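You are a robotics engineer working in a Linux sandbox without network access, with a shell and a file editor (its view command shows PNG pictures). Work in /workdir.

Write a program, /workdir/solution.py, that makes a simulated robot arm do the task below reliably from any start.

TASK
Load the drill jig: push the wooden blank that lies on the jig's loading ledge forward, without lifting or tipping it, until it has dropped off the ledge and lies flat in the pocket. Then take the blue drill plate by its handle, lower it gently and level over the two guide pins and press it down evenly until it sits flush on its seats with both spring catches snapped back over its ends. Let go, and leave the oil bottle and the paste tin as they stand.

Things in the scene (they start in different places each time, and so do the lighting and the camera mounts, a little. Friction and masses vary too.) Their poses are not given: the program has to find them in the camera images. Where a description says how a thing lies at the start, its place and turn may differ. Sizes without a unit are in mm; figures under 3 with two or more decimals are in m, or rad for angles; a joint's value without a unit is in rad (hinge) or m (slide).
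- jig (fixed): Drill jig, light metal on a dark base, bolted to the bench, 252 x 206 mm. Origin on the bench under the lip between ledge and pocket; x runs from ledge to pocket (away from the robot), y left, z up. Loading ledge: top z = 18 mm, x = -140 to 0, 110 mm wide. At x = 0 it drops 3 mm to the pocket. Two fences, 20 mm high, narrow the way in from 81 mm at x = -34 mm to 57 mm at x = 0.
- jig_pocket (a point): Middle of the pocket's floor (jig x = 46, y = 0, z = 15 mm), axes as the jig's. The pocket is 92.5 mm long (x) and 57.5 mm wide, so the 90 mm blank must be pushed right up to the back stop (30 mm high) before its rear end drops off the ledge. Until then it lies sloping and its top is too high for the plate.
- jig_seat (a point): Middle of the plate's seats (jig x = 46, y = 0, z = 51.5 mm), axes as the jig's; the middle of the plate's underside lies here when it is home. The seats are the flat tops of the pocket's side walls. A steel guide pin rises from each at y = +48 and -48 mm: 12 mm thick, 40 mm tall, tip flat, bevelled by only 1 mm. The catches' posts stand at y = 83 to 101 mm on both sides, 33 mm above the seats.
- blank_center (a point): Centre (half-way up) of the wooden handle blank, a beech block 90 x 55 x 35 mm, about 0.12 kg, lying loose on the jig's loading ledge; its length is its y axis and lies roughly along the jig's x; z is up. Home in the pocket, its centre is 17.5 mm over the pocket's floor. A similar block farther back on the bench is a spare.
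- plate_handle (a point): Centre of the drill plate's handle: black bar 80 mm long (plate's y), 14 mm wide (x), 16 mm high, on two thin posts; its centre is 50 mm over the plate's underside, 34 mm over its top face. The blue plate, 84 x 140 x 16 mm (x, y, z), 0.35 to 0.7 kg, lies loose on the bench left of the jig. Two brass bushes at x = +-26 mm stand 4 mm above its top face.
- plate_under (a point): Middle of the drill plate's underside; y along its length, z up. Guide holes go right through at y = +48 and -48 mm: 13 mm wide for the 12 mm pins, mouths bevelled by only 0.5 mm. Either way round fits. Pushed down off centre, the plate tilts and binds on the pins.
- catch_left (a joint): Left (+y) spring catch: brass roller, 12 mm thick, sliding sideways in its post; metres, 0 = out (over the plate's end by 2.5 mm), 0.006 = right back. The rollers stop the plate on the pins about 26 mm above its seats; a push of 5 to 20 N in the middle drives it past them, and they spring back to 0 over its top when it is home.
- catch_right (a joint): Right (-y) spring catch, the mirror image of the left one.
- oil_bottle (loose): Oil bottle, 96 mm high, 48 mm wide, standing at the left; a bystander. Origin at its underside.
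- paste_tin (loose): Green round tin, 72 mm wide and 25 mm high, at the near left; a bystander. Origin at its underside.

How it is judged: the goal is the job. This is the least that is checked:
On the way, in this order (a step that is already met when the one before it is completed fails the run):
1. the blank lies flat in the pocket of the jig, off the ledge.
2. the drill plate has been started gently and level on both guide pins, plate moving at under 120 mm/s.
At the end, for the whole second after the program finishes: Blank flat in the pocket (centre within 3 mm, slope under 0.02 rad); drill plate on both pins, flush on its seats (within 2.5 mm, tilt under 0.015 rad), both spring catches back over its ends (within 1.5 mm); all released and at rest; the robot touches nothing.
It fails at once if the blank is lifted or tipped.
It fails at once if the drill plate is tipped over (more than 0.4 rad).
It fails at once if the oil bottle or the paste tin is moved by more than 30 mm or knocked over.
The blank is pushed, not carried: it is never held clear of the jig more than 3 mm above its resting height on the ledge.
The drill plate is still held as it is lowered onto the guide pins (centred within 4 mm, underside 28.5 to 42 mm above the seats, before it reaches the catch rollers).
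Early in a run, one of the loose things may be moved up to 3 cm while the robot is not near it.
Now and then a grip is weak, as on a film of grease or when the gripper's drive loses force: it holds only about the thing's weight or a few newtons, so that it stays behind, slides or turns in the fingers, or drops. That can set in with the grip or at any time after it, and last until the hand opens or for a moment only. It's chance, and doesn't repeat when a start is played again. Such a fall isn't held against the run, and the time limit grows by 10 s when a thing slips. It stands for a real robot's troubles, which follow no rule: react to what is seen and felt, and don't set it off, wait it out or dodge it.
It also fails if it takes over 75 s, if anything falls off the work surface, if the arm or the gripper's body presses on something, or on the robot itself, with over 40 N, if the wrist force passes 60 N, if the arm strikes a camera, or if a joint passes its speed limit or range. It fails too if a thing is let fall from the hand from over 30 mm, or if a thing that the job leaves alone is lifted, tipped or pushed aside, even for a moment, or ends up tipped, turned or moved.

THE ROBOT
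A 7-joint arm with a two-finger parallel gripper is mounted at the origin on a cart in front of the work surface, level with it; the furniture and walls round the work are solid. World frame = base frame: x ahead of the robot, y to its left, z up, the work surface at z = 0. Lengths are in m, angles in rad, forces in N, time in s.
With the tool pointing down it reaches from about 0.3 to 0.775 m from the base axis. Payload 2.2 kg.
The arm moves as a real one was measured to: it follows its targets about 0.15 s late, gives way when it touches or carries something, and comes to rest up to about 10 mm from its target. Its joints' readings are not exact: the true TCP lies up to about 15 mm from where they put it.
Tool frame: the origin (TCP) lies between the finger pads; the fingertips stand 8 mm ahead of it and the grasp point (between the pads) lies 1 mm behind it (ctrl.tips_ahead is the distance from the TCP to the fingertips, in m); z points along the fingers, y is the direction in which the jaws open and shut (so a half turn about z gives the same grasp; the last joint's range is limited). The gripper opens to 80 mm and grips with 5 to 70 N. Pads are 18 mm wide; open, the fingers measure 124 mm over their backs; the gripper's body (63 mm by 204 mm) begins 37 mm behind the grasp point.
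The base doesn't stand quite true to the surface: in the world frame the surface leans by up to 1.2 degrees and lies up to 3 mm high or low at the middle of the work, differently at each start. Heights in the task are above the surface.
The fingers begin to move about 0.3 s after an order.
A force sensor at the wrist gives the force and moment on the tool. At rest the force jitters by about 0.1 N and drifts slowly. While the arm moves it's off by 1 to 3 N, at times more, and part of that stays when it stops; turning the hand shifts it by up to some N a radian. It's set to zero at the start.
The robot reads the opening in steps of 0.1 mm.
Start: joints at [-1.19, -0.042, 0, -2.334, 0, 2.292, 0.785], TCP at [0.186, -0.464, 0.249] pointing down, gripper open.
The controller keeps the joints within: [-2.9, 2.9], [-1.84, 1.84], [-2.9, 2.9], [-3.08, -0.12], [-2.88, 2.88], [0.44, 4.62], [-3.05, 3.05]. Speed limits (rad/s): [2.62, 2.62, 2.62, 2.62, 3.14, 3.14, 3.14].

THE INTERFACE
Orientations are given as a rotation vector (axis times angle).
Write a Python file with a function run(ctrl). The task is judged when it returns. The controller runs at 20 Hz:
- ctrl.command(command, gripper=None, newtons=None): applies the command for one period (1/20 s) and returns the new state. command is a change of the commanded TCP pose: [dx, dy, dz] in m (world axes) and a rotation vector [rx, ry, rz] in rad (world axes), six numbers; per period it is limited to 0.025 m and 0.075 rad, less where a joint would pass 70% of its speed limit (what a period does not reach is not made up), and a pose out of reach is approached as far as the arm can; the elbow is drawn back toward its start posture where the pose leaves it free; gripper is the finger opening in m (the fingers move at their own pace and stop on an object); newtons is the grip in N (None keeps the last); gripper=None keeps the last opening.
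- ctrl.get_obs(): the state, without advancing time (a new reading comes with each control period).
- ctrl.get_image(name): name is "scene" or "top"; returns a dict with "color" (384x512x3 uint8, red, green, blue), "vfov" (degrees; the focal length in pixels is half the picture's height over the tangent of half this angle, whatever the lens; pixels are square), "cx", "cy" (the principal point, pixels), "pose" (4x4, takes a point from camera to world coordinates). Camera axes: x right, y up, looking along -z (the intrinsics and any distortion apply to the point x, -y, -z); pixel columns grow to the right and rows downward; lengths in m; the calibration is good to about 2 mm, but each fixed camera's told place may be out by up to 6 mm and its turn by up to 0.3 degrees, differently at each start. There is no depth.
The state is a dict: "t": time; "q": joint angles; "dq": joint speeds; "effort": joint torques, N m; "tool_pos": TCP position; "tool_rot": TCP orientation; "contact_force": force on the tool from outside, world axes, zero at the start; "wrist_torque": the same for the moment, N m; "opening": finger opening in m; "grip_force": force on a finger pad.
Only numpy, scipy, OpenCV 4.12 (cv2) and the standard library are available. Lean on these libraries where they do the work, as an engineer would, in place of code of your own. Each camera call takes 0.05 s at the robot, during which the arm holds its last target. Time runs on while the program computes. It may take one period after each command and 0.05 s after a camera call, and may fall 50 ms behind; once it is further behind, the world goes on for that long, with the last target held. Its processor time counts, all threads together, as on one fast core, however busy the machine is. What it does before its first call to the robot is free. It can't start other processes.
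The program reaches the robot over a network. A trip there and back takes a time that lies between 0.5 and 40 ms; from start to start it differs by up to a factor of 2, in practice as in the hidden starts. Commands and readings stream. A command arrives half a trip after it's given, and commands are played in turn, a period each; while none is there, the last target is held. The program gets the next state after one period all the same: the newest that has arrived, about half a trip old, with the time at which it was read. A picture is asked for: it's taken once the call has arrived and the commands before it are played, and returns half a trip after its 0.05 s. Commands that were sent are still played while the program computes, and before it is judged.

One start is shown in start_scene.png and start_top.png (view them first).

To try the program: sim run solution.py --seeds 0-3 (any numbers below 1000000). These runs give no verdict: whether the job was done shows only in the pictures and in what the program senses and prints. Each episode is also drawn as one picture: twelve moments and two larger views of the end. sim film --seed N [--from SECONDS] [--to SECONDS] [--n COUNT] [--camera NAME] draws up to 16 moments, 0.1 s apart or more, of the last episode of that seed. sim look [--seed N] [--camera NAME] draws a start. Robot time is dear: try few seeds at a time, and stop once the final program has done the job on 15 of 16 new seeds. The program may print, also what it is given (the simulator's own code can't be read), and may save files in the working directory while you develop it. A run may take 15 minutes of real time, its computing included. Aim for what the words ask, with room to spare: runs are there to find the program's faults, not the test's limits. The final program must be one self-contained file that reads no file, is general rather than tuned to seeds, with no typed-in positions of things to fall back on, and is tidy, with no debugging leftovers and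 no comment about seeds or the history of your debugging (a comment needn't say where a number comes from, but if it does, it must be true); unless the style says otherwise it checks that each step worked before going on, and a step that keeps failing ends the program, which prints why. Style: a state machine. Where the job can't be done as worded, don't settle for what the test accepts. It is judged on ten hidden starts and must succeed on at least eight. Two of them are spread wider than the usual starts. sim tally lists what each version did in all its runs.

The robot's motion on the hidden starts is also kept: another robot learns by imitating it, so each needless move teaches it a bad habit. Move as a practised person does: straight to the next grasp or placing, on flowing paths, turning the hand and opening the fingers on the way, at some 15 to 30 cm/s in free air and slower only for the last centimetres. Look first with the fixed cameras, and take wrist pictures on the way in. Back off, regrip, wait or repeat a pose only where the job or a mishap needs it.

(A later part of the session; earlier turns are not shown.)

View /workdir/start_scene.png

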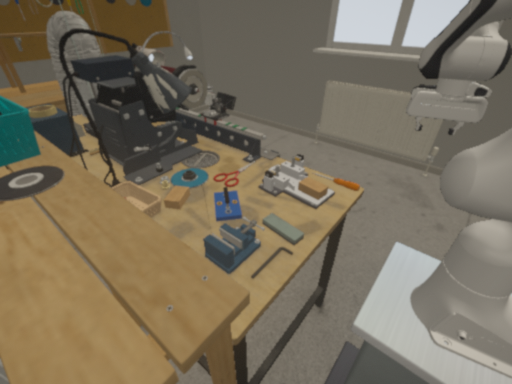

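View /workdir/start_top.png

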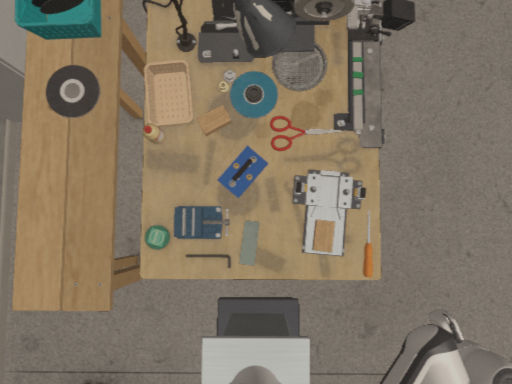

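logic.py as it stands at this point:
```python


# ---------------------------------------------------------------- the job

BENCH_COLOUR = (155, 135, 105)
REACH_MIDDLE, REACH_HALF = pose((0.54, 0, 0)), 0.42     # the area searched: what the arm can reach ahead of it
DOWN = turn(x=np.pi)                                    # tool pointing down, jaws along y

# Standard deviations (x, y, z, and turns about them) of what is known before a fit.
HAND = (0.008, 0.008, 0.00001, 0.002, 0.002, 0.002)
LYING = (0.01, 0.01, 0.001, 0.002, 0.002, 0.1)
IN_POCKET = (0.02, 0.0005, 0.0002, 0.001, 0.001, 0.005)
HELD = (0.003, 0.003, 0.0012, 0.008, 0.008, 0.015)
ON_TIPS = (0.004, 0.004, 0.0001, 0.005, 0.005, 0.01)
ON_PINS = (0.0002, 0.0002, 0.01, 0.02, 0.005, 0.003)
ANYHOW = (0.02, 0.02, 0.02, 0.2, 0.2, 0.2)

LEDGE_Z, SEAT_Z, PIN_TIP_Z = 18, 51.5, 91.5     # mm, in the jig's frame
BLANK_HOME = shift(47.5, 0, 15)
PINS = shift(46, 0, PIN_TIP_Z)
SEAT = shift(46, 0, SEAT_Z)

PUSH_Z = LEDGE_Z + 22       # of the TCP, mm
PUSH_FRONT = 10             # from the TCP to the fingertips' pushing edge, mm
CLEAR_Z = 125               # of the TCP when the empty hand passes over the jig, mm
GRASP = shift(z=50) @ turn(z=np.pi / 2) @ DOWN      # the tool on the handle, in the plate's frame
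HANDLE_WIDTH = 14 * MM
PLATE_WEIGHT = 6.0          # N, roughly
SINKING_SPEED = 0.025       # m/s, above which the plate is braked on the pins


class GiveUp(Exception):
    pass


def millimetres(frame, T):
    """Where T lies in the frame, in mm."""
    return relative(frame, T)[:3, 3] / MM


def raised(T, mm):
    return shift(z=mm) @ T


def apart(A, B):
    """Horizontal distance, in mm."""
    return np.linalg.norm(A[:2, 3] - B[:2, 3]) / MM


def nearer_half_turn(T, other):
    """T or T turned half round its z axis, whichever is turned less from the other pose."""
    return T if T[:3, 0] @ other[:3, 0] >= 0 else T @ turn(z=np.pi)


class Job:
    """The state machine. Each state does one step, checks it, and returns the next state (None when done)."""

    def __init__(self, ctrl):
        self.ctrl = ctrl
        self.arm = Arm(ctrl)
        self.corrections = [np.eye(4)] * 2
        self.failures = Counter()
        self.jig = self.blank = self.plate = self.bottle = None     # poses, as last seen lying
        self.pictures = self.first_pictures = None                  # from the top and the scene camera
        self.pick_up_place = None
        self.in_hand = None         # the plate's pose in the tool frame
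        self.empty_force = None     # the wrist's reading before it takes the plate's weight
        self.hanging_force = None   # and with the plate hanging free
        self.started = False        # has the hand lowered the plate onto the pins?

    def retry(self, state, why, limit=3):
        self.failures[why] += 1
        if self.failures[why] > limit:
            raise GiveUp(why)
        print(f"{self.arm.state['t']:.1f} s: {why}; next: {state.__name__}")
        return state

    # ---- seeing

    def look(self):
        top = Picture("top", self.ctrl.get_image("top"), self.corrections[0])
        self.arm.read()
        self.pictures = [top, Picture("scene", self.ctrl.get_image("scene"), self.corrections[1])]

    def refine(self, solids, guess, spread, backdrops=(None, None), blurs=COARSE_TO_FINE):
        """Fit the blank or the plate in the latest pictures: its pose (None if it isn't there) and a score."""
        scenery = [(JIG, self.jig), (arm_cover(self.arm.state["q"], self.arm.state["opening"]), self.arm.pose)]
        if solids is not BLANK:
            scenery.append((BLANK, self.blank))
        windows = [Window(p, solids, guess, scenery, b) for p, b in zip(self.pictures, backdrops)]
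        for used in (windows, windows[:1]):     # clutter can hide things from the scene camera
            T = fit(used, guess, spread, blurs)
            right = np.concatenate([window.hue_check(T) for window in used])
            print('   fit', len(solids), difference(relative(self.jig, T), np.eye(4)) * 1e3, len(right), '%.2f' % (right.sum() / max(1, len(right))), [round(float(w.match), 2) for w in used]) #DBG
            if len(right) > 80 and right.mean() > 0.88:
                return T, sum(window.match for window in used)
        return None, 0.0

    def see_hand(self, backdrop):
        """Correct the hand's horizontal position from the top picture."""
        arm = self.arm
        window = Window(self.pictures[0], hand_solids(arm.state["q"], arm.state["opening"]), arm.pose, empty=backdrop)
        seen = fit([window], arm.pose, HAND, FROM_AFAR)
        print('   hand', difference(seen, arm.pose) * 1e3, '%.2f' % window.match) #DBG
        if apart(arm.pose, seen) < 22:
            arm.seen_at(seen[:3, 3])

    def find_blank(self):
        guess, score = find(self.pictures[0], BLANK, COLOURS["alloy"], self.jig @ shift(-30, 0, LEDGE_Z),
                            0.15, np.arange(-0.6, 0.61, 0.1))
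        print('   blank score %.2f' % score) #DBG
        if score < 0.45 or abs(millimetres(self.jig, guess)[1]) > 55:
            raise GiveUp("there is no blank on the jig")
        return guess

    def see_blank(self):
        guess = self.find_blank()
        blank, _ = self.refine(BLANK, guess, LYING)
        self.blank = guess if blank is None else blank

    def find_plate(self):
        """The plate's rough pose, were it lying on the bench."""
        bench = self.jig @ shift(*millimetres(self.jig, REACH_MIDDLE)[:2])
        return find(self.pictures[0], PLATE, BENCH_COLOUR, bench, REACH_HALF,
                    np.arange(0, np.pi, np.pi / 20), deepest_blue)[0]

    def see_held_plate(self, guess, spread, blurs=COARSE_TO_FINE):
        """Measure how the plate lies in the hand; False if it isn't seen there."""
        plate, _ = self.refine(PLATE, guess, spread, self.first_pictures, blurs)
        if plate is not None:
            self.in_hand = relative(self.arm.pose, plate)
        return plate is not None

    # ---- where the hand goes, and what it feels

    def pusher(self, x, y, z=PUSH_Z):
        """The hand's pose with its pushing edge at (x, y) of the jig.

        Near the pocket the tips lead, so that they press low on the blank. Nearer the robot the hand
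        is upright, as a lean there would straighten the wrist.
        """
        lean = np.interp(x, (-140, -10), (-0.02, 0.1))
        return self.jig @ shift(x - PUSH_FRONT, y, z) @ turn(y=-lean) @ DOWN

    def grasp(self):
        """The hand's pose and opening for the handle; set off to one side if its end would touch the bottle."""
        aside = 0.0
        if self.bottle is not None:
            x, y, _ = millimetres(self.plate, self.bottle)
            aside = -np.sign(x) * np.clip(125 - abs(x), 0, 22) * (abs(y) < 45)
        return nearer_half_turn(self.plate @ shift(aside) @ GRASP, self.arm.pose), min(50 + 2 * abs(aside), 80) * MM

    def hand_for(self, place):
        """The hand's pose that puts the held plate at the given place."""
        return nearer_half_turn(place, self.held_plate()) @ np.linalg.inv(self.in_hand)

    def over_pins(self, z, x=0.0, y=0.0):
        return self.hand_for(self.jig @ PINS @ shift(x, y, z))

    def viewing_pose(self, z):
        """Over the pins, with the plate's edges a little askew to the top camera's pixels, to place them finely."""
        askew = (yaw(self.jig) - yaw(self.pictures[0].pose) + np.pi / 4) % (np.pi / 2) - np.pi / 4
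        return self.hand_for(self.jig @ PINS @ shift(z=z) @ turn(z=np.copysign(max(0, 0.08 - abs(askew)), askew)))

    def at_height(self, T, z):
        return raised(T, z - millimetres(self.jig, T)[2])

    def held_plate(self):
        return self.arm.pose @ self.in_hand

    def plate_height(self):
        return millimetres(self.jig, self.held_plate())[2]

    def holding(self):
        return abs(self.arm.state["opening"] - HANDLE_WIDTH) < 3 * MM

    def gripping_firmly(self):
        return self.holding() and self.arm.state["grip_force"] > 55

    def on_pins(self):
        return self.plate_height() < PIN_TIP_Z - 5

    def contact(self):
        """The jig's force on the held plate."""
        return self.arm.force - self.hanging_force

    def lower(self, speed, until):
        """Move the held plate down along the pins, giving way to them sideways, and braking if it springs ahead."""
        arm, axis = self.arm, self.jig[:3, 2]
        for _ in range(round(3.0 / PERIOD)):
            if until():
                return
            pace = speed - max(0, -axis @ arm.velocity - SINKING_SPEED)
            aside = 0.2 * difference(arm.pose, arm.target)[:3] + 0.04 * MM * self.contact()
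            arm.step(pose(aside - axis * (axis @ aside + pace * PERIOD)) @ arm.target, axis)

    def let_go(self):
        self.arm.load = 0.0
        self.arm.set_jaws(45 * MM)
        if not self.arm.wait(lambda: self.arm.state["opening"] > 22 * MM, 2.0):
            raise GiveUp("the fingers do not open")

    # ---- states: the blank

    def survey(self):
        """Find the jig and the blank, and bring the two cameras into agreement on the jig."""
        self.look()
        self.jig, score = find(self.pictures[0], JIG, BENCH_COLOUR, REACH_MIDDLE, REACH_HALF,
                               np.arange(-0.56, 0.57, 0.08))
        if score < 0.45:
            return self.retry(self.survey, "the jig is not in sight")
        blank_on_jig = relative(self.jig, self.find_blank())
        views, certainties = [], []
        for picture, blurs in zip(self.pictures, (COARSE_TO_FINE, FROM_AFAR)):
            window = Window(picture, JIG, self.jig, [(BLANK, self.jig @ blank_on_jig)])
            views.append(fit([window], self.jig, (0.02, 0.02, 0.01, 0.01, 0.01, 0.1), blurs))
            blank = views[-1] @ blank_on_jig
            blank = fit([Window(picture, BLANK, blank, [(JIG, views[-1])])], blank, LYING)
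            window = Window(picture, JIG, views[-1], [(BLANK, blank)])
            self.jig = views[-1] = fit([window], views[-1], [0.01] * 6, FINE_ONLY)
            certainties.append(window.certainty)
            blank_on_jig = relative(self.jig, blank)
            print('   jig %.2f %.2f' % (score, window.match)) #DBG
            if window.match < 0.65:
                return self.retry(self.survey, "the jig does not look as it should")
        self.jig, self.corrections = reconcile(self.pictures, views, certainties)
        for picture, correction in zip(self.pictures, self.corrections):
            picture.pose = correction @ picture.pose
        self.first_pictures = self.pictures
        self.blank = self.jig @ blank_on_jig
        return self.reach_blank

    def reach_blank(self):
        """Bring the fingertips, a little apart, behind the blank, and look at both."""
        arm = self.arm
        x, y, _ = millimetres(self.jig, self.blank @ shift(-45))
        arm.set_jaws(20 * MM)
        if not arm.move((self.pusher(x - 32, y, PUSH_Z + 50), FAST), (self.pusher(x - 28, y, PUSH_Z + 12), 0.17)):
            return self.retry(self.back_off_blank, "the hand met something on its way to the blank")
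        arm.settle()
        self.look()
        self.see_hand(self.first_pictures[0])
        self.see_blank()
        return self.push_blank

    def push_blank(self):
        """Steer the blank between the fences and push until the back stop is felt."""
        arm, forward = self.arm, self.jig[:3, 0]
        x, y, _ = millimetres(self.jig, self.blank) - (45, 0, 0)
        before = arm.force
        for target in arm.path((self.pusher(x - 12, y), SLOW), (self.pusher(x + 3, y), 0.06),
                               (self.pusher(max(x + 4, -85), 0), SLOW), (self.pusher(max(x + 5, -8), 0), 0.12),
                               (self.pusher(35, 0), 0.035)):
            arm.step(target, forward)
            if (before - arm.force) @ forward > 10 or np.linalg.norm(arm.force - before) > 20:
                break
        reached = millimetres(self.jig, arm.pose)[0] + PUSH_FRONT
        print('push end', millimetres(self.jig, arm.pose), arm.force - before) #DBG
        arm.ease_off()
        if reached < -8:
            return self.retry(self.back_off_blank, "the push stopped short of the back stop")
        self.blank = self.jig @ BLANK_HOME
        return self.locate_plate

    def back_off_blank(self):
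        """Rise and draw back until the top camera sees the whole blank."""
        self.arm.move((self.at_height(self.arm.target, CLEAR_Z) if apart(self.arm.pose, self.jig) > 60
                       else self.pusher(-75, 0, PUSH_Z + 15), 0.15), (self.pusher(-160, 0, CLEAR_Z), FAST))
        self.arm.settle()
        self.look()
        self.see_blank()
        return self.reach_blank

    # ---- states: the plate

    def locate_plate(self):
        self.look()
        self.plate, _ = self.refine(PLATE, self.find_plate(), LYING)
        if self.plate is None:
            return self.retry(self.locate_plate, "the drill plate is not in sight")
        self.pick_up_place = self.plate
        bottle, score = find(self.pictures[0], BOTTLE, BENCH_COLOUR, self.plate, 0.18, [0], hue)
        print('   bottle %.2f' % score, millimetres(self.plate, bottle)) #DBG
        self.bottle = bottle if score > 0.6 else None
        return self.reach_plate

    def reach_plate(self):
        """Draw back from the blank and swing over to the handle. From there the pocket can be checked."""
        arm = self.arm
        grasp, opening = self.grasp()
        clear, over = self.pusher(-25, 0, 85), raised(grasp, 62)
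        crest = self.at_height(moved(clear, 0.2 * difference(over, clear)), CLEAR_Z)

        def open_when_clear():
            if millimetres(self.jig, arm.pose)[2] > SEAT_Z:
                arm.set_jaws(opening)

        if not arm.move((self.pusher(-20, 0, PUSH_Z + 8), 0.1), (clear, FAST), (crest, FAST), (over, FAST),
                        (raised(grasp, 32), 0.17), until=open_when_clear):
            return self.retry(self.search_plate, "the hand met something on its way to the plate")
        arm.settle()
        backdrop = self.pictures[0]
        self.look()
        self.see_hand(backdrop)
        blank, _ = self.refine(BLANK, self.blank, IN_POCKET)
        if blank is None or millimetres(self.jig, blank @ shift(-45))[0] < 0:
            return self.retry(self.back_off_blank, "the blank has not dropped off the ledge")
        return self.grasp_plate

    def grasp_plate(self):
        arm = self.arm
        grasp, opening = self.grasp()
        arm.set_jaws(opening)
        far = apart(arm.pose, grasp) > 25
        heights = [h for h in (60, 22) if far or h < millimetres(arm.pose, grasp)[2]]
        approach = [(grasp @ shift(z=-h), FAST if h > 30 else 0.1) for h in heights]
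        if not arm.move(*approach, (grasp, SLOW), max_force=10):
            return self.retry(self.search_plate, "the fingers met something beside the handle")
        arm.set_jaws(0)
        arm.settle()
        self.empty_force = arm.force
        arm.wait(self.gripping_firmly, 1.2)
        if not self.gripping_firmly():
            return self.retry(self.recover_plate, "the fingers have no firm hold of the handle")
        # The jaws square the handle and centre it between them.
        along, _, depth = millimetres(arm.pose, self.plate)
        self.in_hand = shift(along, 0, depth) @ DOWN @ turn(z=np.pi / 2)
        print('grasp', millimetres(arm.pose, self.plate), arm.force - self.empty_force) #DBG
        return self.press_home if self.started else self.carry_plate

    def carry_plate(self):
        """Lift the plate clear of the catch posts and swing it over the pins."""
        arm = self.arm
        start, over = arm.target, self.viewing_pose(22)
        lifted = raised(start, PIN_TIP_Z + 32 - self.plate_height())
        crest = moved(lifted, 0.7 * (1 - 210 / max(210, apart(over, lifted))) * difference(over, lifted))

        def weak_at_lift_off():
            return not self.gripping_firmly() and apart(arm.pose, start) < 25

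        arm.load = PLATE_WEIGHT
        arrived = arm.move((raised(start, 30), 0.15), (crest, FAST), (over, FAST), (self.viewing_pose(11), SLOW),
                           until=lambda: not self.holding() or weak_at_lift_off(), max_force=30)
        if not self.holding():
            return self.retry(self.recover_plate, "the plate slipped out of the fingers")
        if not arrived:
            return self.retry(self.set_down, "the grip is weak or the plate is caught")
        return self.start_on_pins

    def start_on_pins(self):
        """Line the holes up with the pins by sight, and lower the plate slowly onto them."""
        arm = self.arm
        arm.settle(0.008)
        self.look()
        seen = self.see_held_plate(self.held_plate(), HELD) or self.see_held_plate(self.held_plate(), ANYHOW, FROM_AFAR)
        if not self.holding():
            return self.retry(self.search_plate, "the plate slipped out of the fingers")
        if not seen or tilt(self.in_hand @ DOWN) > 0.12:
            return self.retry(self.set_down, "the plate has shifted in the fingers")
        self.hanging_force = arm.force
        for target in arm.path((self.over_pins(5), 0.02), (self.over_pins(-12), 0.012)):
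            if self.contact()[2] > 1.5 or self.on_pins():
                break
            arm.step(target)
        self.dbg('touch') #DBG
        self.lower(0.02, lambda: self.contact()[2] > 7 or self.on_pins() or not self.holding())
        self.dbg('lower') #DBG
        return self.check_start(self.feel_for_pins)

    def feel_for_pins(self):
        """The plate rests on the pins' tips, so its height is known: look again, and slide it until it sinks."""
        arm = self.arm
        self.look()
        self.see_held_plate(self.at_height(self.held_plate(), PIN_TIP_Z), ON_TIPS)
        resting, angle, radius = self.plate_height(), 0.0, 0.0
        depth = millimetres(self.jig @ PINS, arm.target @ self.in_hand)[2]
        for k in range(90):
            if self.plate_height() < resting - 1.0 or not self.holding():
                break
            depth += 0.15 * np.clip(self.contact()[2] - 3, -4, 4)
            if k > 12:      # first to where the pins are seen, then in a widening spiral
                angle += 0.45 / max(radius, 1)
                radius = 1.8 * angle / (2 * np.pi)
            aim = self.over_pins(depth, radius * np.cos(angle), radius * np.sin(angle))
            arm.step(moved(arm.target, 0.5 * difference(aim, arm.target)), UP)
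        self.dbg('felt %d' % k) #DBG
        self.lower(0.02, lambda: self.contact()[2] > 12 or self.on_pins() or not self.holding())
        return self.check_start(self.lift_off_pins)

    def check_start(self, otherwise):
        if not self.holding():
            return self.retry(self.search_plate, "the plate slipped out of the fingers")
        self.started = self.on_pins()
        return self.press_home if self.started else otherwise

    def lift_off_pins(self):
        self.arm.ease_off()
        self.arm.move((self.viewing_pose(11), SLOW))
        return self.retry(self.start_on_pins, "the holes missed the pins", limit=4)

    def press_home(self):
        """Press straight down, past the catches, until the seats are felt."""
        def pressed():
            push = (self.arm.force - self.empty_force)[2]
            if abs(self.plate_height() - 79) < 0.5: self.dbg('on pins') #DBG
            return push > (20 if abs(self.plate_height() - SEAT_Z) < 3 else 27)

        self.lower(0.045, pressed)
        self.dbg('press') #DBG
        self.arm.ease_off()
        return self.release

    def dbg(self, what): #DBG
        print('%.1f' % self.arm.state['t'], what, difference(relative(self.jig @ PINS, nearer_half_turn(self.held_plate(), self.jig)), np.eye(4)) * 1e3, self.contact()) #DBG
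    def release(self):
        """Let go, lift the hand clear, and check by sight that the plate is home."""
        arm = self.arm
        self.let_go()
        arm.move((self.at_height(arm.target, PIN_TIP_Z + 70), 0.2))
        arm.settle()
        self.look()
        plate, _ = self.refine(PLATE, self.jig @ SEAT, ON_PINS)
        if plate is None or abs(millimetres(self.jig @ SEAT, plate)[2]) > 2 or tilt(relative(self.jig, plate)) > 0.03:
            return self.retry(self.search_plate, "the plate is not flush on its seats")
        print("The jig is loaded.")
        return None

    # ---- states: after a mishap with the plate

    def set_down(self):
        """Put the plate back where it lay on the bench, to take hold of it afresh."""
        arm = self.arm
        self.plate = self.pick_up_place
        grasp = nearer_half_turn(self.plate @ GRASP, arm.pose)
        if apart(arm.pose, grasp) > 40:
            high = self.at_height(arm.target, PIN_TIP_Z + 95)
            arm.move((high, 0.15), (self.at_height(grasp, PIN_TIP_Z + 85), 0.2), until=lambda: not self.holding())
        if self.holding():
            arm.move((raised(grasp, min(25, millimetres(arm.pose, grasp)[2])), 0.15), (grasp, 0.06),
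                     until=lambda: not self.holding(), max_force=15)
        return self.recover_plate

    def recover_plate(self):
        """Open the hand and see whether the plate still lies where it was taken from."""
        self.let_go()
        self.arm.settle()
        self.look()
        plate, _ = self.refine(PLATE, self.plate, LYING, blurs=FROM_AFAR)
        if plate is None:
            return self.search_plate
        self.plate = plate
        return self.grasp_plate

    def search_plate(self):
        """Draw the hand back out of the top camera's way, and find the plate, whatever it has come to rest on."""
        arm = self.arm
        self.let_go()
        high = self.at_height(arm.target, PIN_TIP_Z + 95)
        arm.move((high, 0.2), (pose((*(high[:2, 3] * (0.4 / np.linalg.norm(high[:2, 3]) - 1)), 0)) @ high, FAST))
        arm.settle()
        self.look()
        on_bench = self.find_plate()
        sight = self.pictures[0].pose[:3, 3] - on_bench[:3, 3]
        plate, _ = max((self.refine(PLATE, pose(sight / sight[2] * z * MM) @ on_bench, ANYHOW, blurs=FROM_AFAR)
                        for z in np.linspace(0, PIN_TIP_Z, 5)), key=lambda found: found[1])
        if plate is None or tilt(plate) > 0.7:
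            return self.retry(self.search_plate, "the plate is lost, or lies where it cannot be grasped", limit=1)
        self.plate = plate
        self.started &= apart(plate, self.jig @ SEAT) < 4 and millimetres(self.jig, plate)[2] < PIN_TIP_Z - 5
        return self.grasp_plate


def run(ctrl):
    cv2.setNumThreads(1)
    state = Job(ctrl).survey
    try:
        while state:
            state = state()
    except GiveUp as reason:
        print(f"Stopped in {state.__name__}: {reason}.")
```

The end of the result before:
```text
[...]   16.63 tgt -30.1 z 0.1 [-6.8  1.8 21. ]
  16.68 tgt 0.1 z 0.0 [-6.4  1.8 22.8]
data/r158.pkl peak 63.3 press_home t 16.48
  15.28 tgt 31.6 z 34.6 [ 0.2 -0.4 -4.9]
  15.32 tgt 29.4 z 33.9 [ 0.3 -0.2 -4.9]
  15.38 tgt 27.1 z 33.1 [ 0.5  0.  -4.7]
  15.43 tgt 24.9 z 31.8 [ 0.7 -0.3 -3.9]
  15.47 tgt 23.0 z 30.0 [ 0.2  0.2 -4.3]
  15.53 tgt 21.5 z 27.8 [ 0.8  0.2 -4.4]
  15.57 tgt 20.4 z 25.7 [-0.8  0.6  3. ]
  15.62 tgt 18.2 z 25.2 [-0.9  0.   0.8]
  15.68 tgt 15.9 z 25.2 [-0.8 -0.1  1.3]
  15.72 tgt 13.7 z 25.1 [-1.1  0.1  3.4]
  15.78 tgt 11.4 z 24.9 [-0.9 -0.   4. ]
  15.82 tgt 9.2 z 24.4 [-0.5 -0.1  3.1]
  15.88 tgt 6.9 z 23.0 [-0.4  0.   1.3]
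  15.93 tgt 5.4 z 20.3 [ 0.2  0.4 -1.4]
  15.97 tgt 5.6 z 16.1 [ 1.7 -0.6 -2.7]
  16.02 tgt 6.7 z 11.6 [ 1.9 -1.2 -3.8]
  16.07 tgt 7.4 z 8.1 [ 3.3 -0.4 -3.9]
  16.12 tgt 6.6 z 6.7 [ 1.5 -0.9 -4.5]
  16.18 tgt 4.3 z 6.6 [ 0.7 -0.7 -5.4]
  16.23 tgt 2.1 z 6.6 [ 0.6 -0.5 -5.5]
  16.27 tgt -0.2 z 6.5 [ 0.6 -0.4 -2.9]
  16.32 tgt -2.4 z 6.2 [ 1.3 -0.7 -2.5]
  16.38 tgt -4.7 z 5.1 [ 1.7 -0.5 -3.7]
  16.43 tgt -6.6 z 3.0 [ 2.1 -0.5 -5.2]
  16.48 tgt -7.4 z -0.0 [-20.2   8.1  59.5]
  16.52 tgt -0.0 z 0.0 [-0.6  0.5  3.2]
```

```bash
cd /workdir; python3 - <<'E'
s=open('logic.py').read()
for a,b in [('pace = speed - max(0,','pace = speed - 0.6 * max(0,'),
('''        def pressed():
            push = (self.arm.force - self.empty_force)[2]
''','''        pushes = deque([0.0], maxlen=2)     # a single high reading is only a knock

        def pressed():
            pushes.append((self.arm.force - self.empty_force)[2])
'''),('return push > (20','return min(pushes) > (20')]:
    assert s.count(a)==1,a
    s=s.replace(a,b)
open('logic.py','w').write(s)
E
cat vis.py arm.py logic.py | grep -v '#DBG' > solution.py; awk 'length>120{print FILENAME":"FNR": "length}' solution.py; python3 -m pyflakes solution.py 2>&1 | head; sim run solution.py --seeds 200-203
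```

```text
seed 200: ran (19.34 s, 0.67 s of it while the program computed)
  peaks (forces smoothed over 0.04 s; joint_speed as a share of its limit): {'wrist_N': 25.67, 'joint_speed': 0.5}
  printed:
    The jig is loaded.
seed 201: ran (19.23 s, 0.59 s of it while the program computed)
  peaks (forces smoothed over 0.04 s; joint_speed as a share of its limit): {'wrist_N': 26.14, 'joint_speed': 0.53}
  printed:
    The jig is loaded.
seed 202: ran (19.08 s, 0.64 s of it while the program computed)
  peaks (forces smoothed over 0.04 s; joint_speed as a share of its limit): {'wrist_N': 26.4, 'joint_speed': 0.46}
  printed:
    The jig is loaded.
seed 203: ran (21.82 s, 0.63 s of it while the program computed)
  peaks (forces smoothed over 0.04 s; joint_speed as a share of its limit): {'wrist_N': 24.78, 'joint_speed': 0.24}
  printed:
    The jig is loaded.
seed 200 drawn, picture: /workdir/pics/film_50_200.png
seed 201 drawn, picture: /workdir/pics/film_50_201.png
seed 202 drawn, picture: /workdir/pics/film_50_202.png
seed 203 drawn, picture: /workdir/pics/film_50_203.png
4 run
```

View /workdir/pics/film_50_203.png

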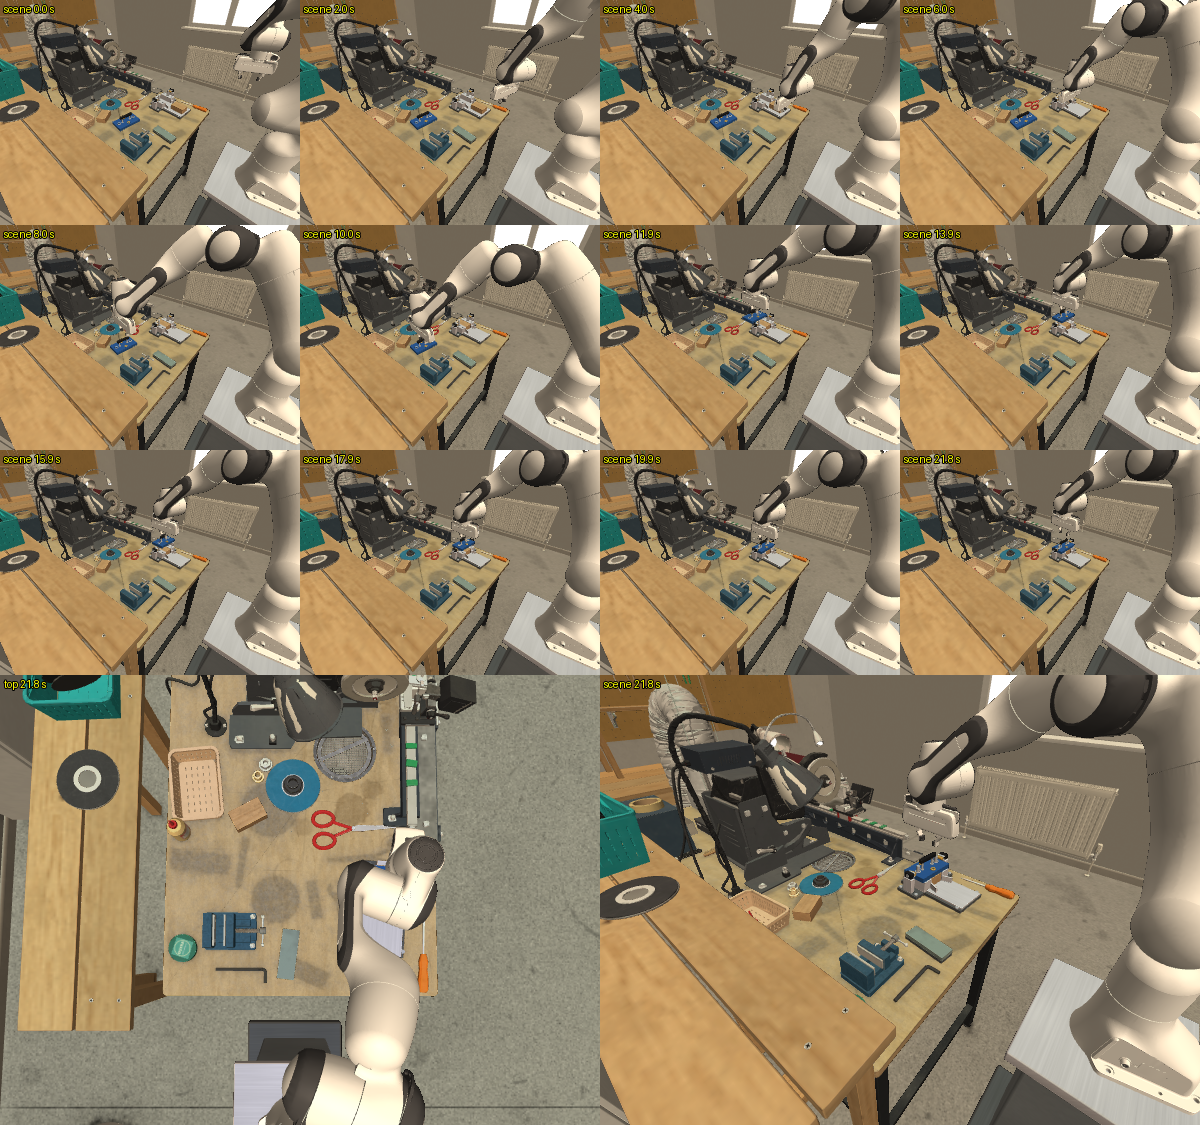

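```bash
cd /workdir; sim run solution.py --seeds 204-209 | grep -v "drawn, pic\|printed:"
```

```text
seed 204: ran (22.53 s, 0.75 s of it while the program computed)
  peaks (forces smoothed over 0.04 s; joint_speed as a share of its limit): {'wrist_N': 25.27, 'joint_speed': 0.39}
    10.9 s: the grip is weak or the plate is caught; next: set_down
    The jig is loaded.
seed 205: ran (19.67 s, 0.58 s of it while the program computed)
  peaks (forces smoothed over 0.04 s; joint_speed as a share of its limit): {'wrist_N': 26.93, 'joint_speed': 0.45}
    The jig is loaded.
seed 206: ran (19.47 s, 0.67 s of it while the program computed)
  peaks (forces smoothed over 0.04 s; joint_speed as a share of its limit): {'wrist_N': 35.54, 'joint_speed': 0.47}
    The jig is loaded.
seed 207: ran (19.38 s, 0.57 s of it while the program computed)
  peaks (forces smoothed over 0.04 s; joint_speed as a share of its limit): {'wrist_N': 26.32, 'joint_speed': 0.5}
    The jig is loaded.
seed 208: ran (19.62 s, 0.68 s of it while the program computed)
  peaks (forces smoothed over 0.04 s; joint_speed as a share of its limit): {'wrist_N': 25.98, 'joint_speed': 0.41}
    The jig is loaded.
seed 209: ran (19.07 s, 0.6 s of it while the program computed)
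  peaks (forces smoothed over 0.04 s; joint_speed as a share of its limit): {'wrist_N': 25.09, 'joint_speed': 0.52}
    The jig is loaded.
6 run
```

```bash
cd /workdir; sim run solution.py --seeds 210-215 | grep -v "drawn, pic\|printed:"; sim tally | tail -3; ls pics/*_2[01]?.png
```

```text
seed 210: ran (18.91 s, 0.58 s of it while the program computed)
  peaks (forces smoothed over 0.04 s; joint_speed as a share of its limit): {'wrist_N': 26.61, 'joint_speed': 0.23}
    The jig is loaded.
seed 211: ran (19.77 s, 0.66 s of it while the program computed)
  peaks (forces smoothed over 0.04 s; joint_speed as a share of its limit): {'wrist_N': 28.85, 'joint_speed': 0.34}
    The jig is loaded.
seed 212: ran (18.91 s, 0.59 s of it while the program computed)
  peaks (forces smoothed over 0.04 s; joint_speed as a share of its limit): {'wrist_N': 26.97, 'joint_speed': 0.4}
    The jig is loaded.
seed 213: ran (19.23 s, 0.62 s of it while the program computed)
  peaks (forces smoothed over 0.04 s; joint_speed as a share of its limit): {'wrist_N': 25.49, 'joint_speed': 0.39}
    The jig is loaded.
seed 214: ran (19.23 s, 0.53 s of it while the program computed)
  peaks (forces smoothed over 0.04 s; joint_speed as a share of its limit): {'wrist_N': 34.41, 'joint_speed': 0.23}
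    The jig is loaded.
seed 215: ran (19.15 s, 0.65 s of it while the program computed)
  peaks (forces smoothed over 0.04 s; joint_speed as a share of its limit): {'wrist_N': 27.39, 'joint_speed': 0.49}
    The jig is loaded.
6 run
version 11, dev.py: 1 runs, on seeds 131; peak wrist force 20 N, highest fall 7 mm, largest shift of a thing to be left alone 0 mm
version 12, dev.py: 2 runs, on seeds 157-158; peak wrist force 23 N, highest fall 0 mm, largest shift of a thing to be left alone 0 mm
version 13, solution.py as it stands: 16 runs, on seeds 200-215; peak wrist force 36 N, highest fall 0 mm, largest shift of a thing to be left alone 0 mm
pics/film_50_200.png
pics/film_50_201.png
pics/film_50_202.png
pics/film_50_203.png
pics/film_56_204.png
pics/film_56_205.png
pics/film_56_206.png
pics/film_56_207.png
pics/film_56_208.png
pics/film_56_209.png
pics/film_62_210.png
pics/film_62_211.png
pics/film_62_212.png
pics/film_62_213.png
pics/film_62_214.png
pics/film_62_215.png
```

```bash
cd /workdir; python3 - <<'E'
import cv2,glob,numpy as np
T=[]
for f in sorted(glob.glob('pics/film_*_2[01]?.png'),key=lambda f:f[-7:]):
    im=cv2.imread(f)[675:,600:].copy();i=im.astype(int)
    m=((i[...,0]-i[...,1]>40)&(i[...,0]-i[...,2]>60)).astype('f4');m=cv2.blur(m,(41,21))
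    _,_,_,(x,y)=cv2.minMaxLoc(m)
    c=cv2.resize(im[y-45:y+45,x-50:x+60],None,fx=3.6,fy=3.6,interpolation=cv2.INTER_CUBIC)
    cv2.putText(c,f[-7:-4],(4,20),0,.7,(0,255,255),2);T.append(c)
cv2.imwrite('z.png',np.vstack([np.hstack(T[k:k+4]) for k in range(0,16,4)]))
E
grep -n -i "seed\|dbg\|debug\|open(\|pickle" solution.py; grep -n -B3 "def release" solution.py; wc -l solution.py; sim tally | cut -c1-70
```

View /workdir/z.png

```text
935-        self.arm.ease_off()
936-        return self.release
937-
938:    def release(self):
1003 solution.py
versions 1-1: 8 runs
version 2, probe.py: 3 runs, on seeds 1-3; peak wrist force 1 N, highe
version 3, dev.py: 3 runs, on seeds 0-2; peak wrist force 32 N, highes
version 4, dev.py: 3 runs, on seeds 0-2; peak wrist force 0 N, highest
version 5, dev.py: 5 runs, on seeds 0-3; peak wrist force 33 N, highes
version 6, dev.py: 4 runs, on seeds 105-108; peak wrist force 27 N, hi
version 7, dev.py: 7 runs, on seeds 106,123-128; peak wrist force 30 N
version 8, dev.py: 8 runs, on seeds 102,128,152,154-158; peak wrist fo
version 9, dev.py: 1 runs, on seeds 152; peak wrist force 33 N, highes
version 10, dev.py: 1 runs, on seeds 130; peak wrist force 23 N, highe
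version 11, dev.py: 1 runs, on seeds 131; peak wrist force 20 N, highe
version 12, dev.py: 2 runs, on seeds 157-158; peak wrist force 23 N, h
version 13, solution.py as it stands: 16 runs, on seeds 200-215; peak 
Traceback (most recent call last):
  File "<stdin>", line 7, in <module>
cv2.error: OpenCV(4.12.0) /io/opencv/modules/imgproc/src/resize.cpp:4208: error: (-215:Assertion failed) !ssize.empty() in function 'resize'
```

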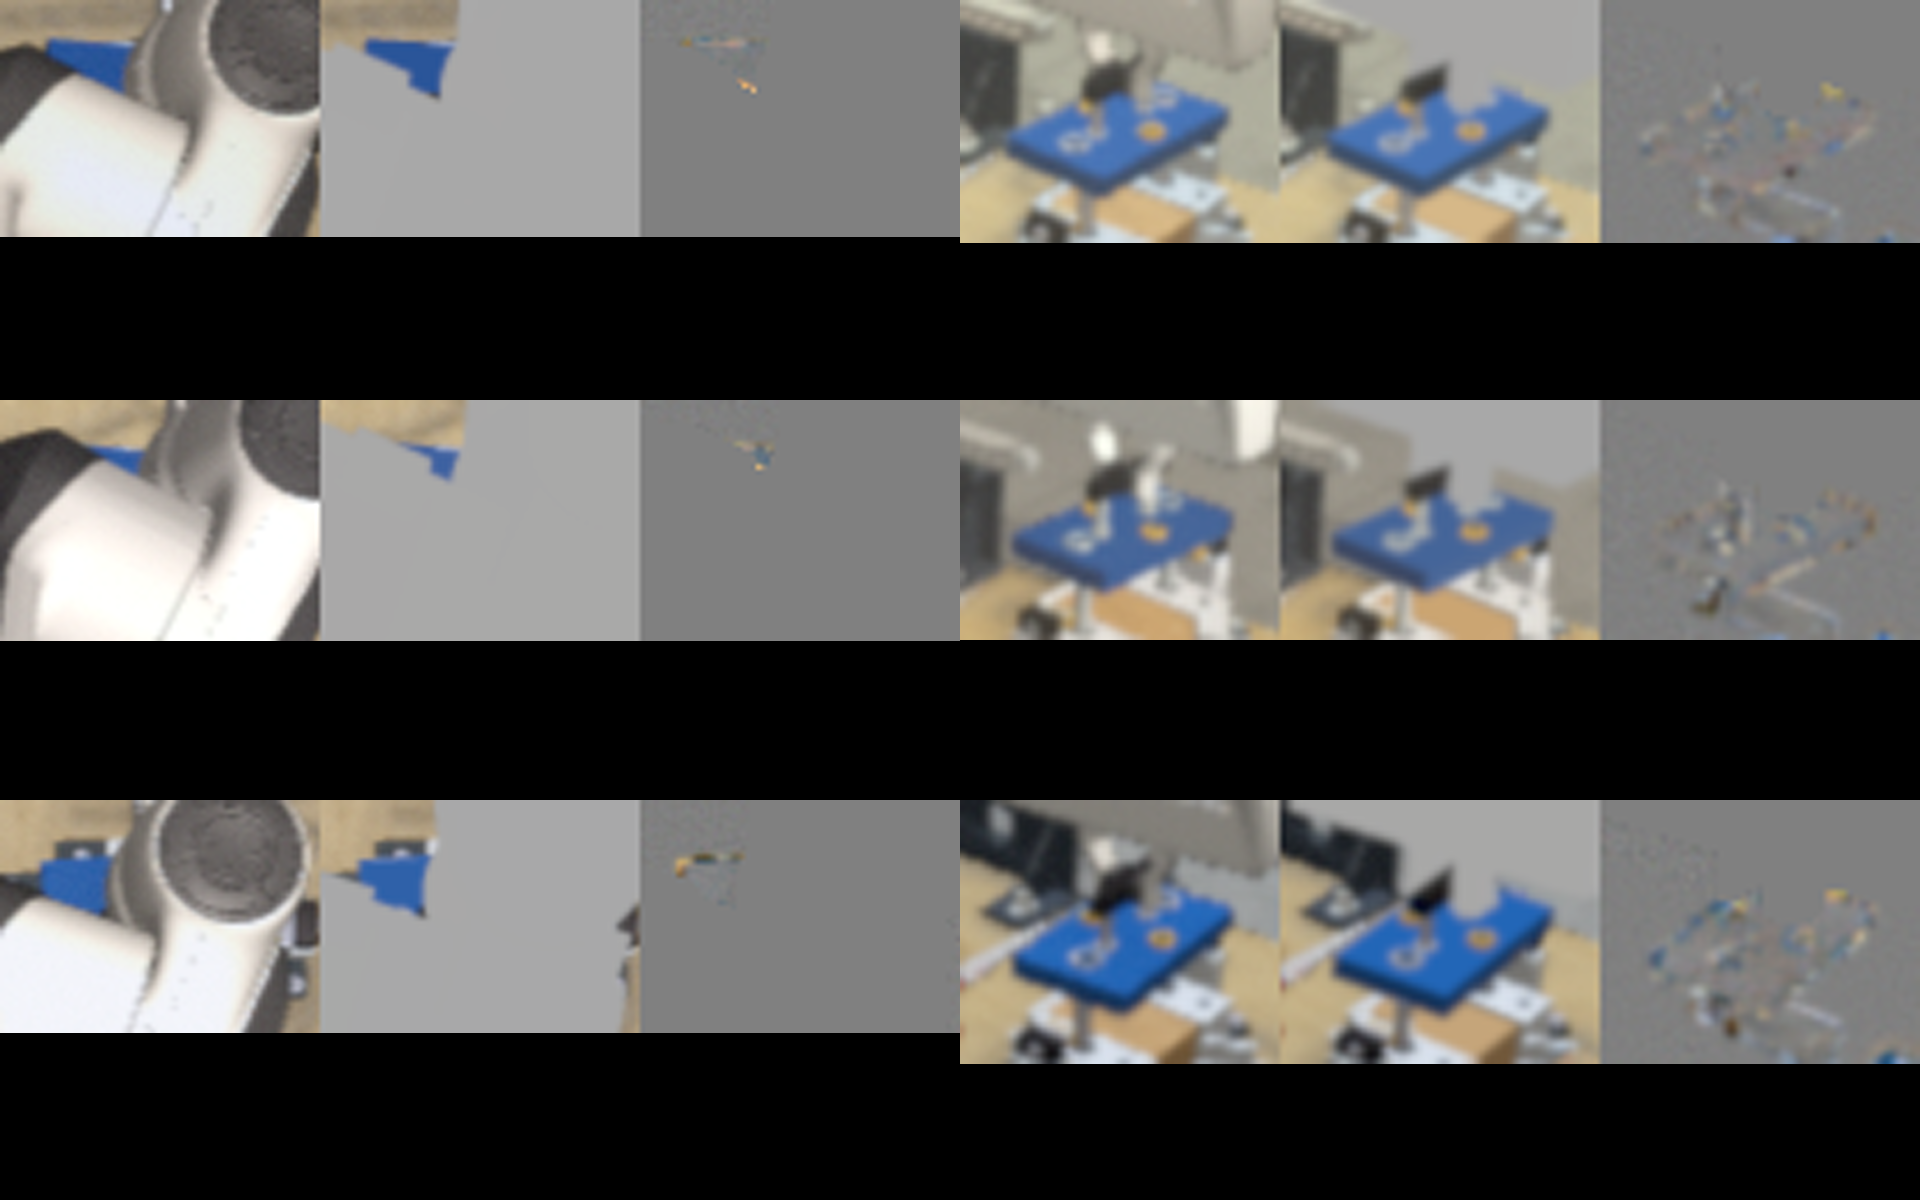

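```bash
cd /workdir; python3 - <<'E'
import cv2,glob,numpy as np
T=[]
for f in sorted(glob.glob('pics/film_*_2[01]?.png'),key=lambda f:f[-7:]):
    im=cv2.imread(f)[675:,600:].copy();i=im.astype(int)
    m=((i[...,0]-i[...,1]>30)&(i[...,0]-i[...,2]>50)).astype('f4');m[:120]=0;m[:,:250]=0;m[:,450:]=0;m[260:]=0;m=cv2.blur(m,(41,21))
    _,_,_,(x,y)=cv2.minMaxLoc(m)
    c=cv2.resize(im[y-45:y+45,x-50:x+60],None,fx=3.6,fy=3.6,interpolation=cv2.INTER_CUBIC)
    cv2.putText(c,f[-7:-4],(4,20),0,.7,(0,255,255),2);T.append(c)
cv2.imwrite('ends.png',np.vstack([np.hstack(T[k:k+4]) for k in range(0,16,4)]))
E
```

View /workdir/ends.png

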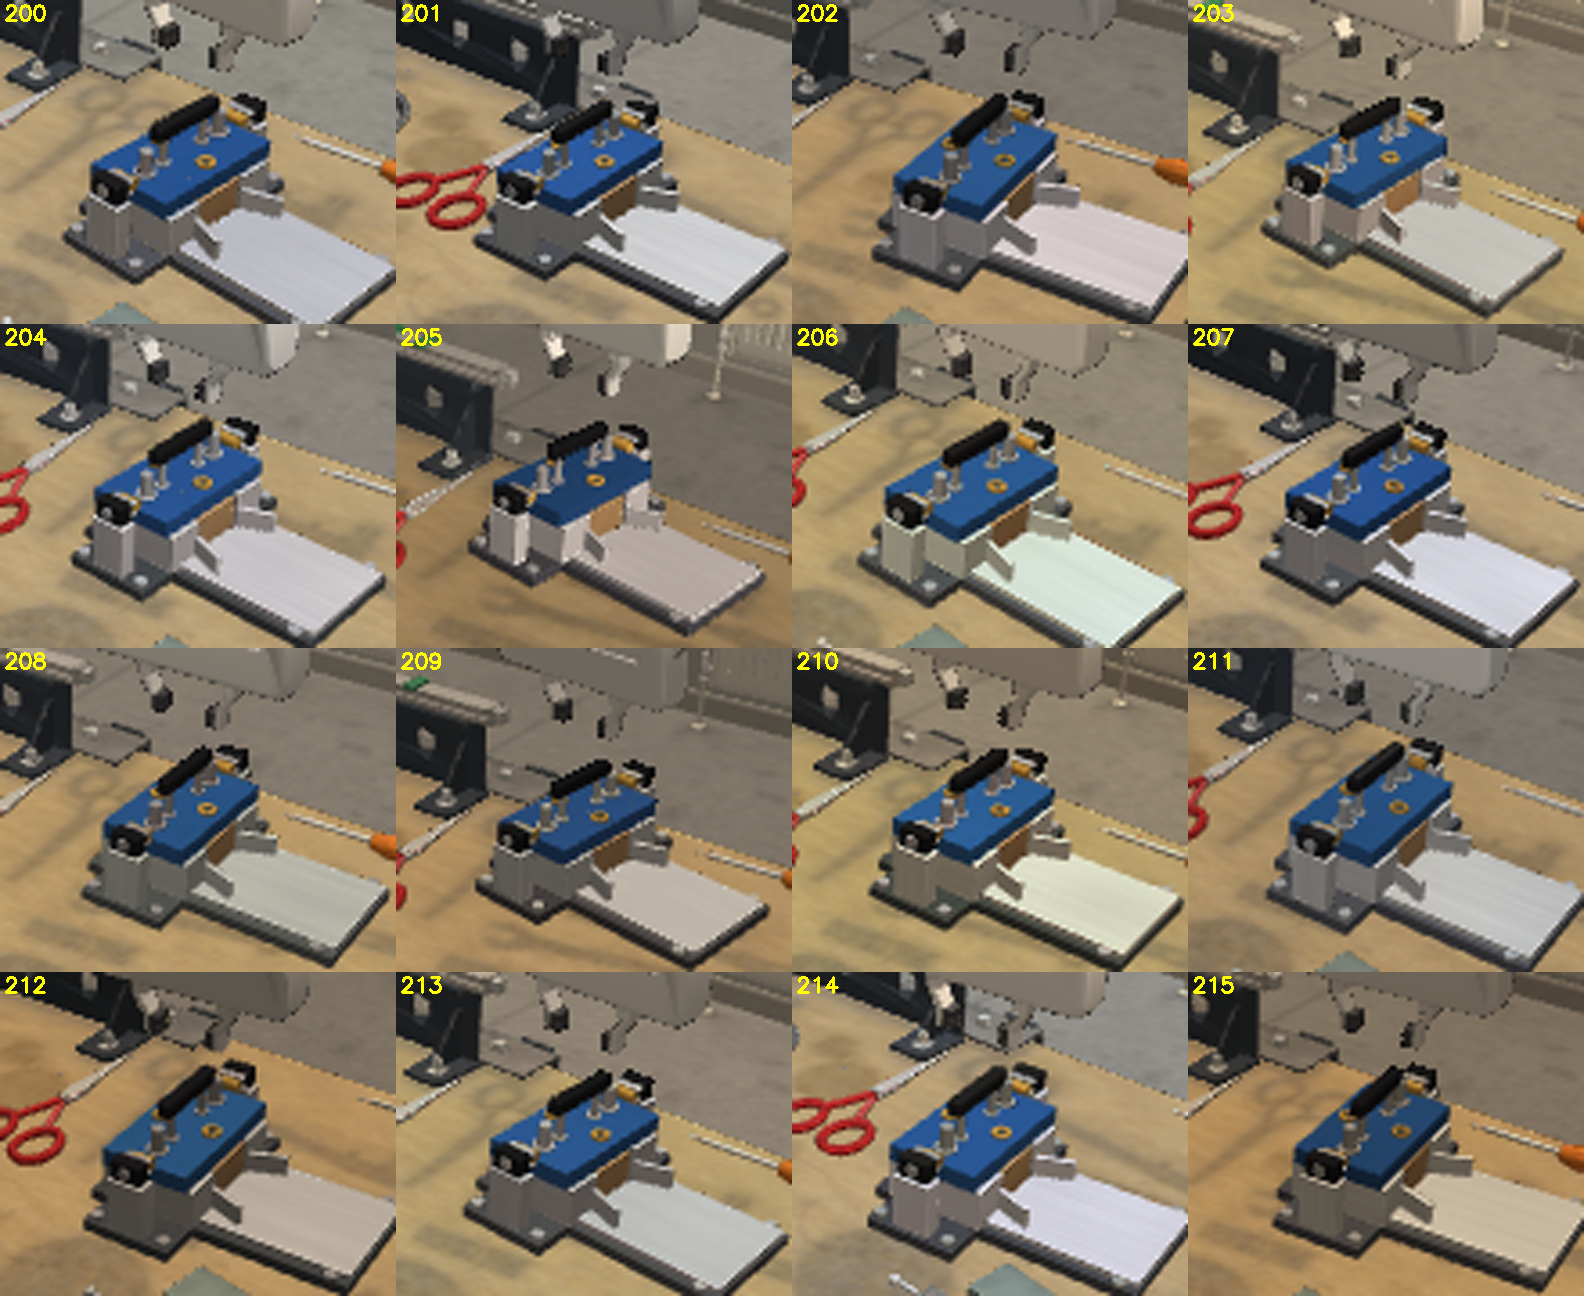

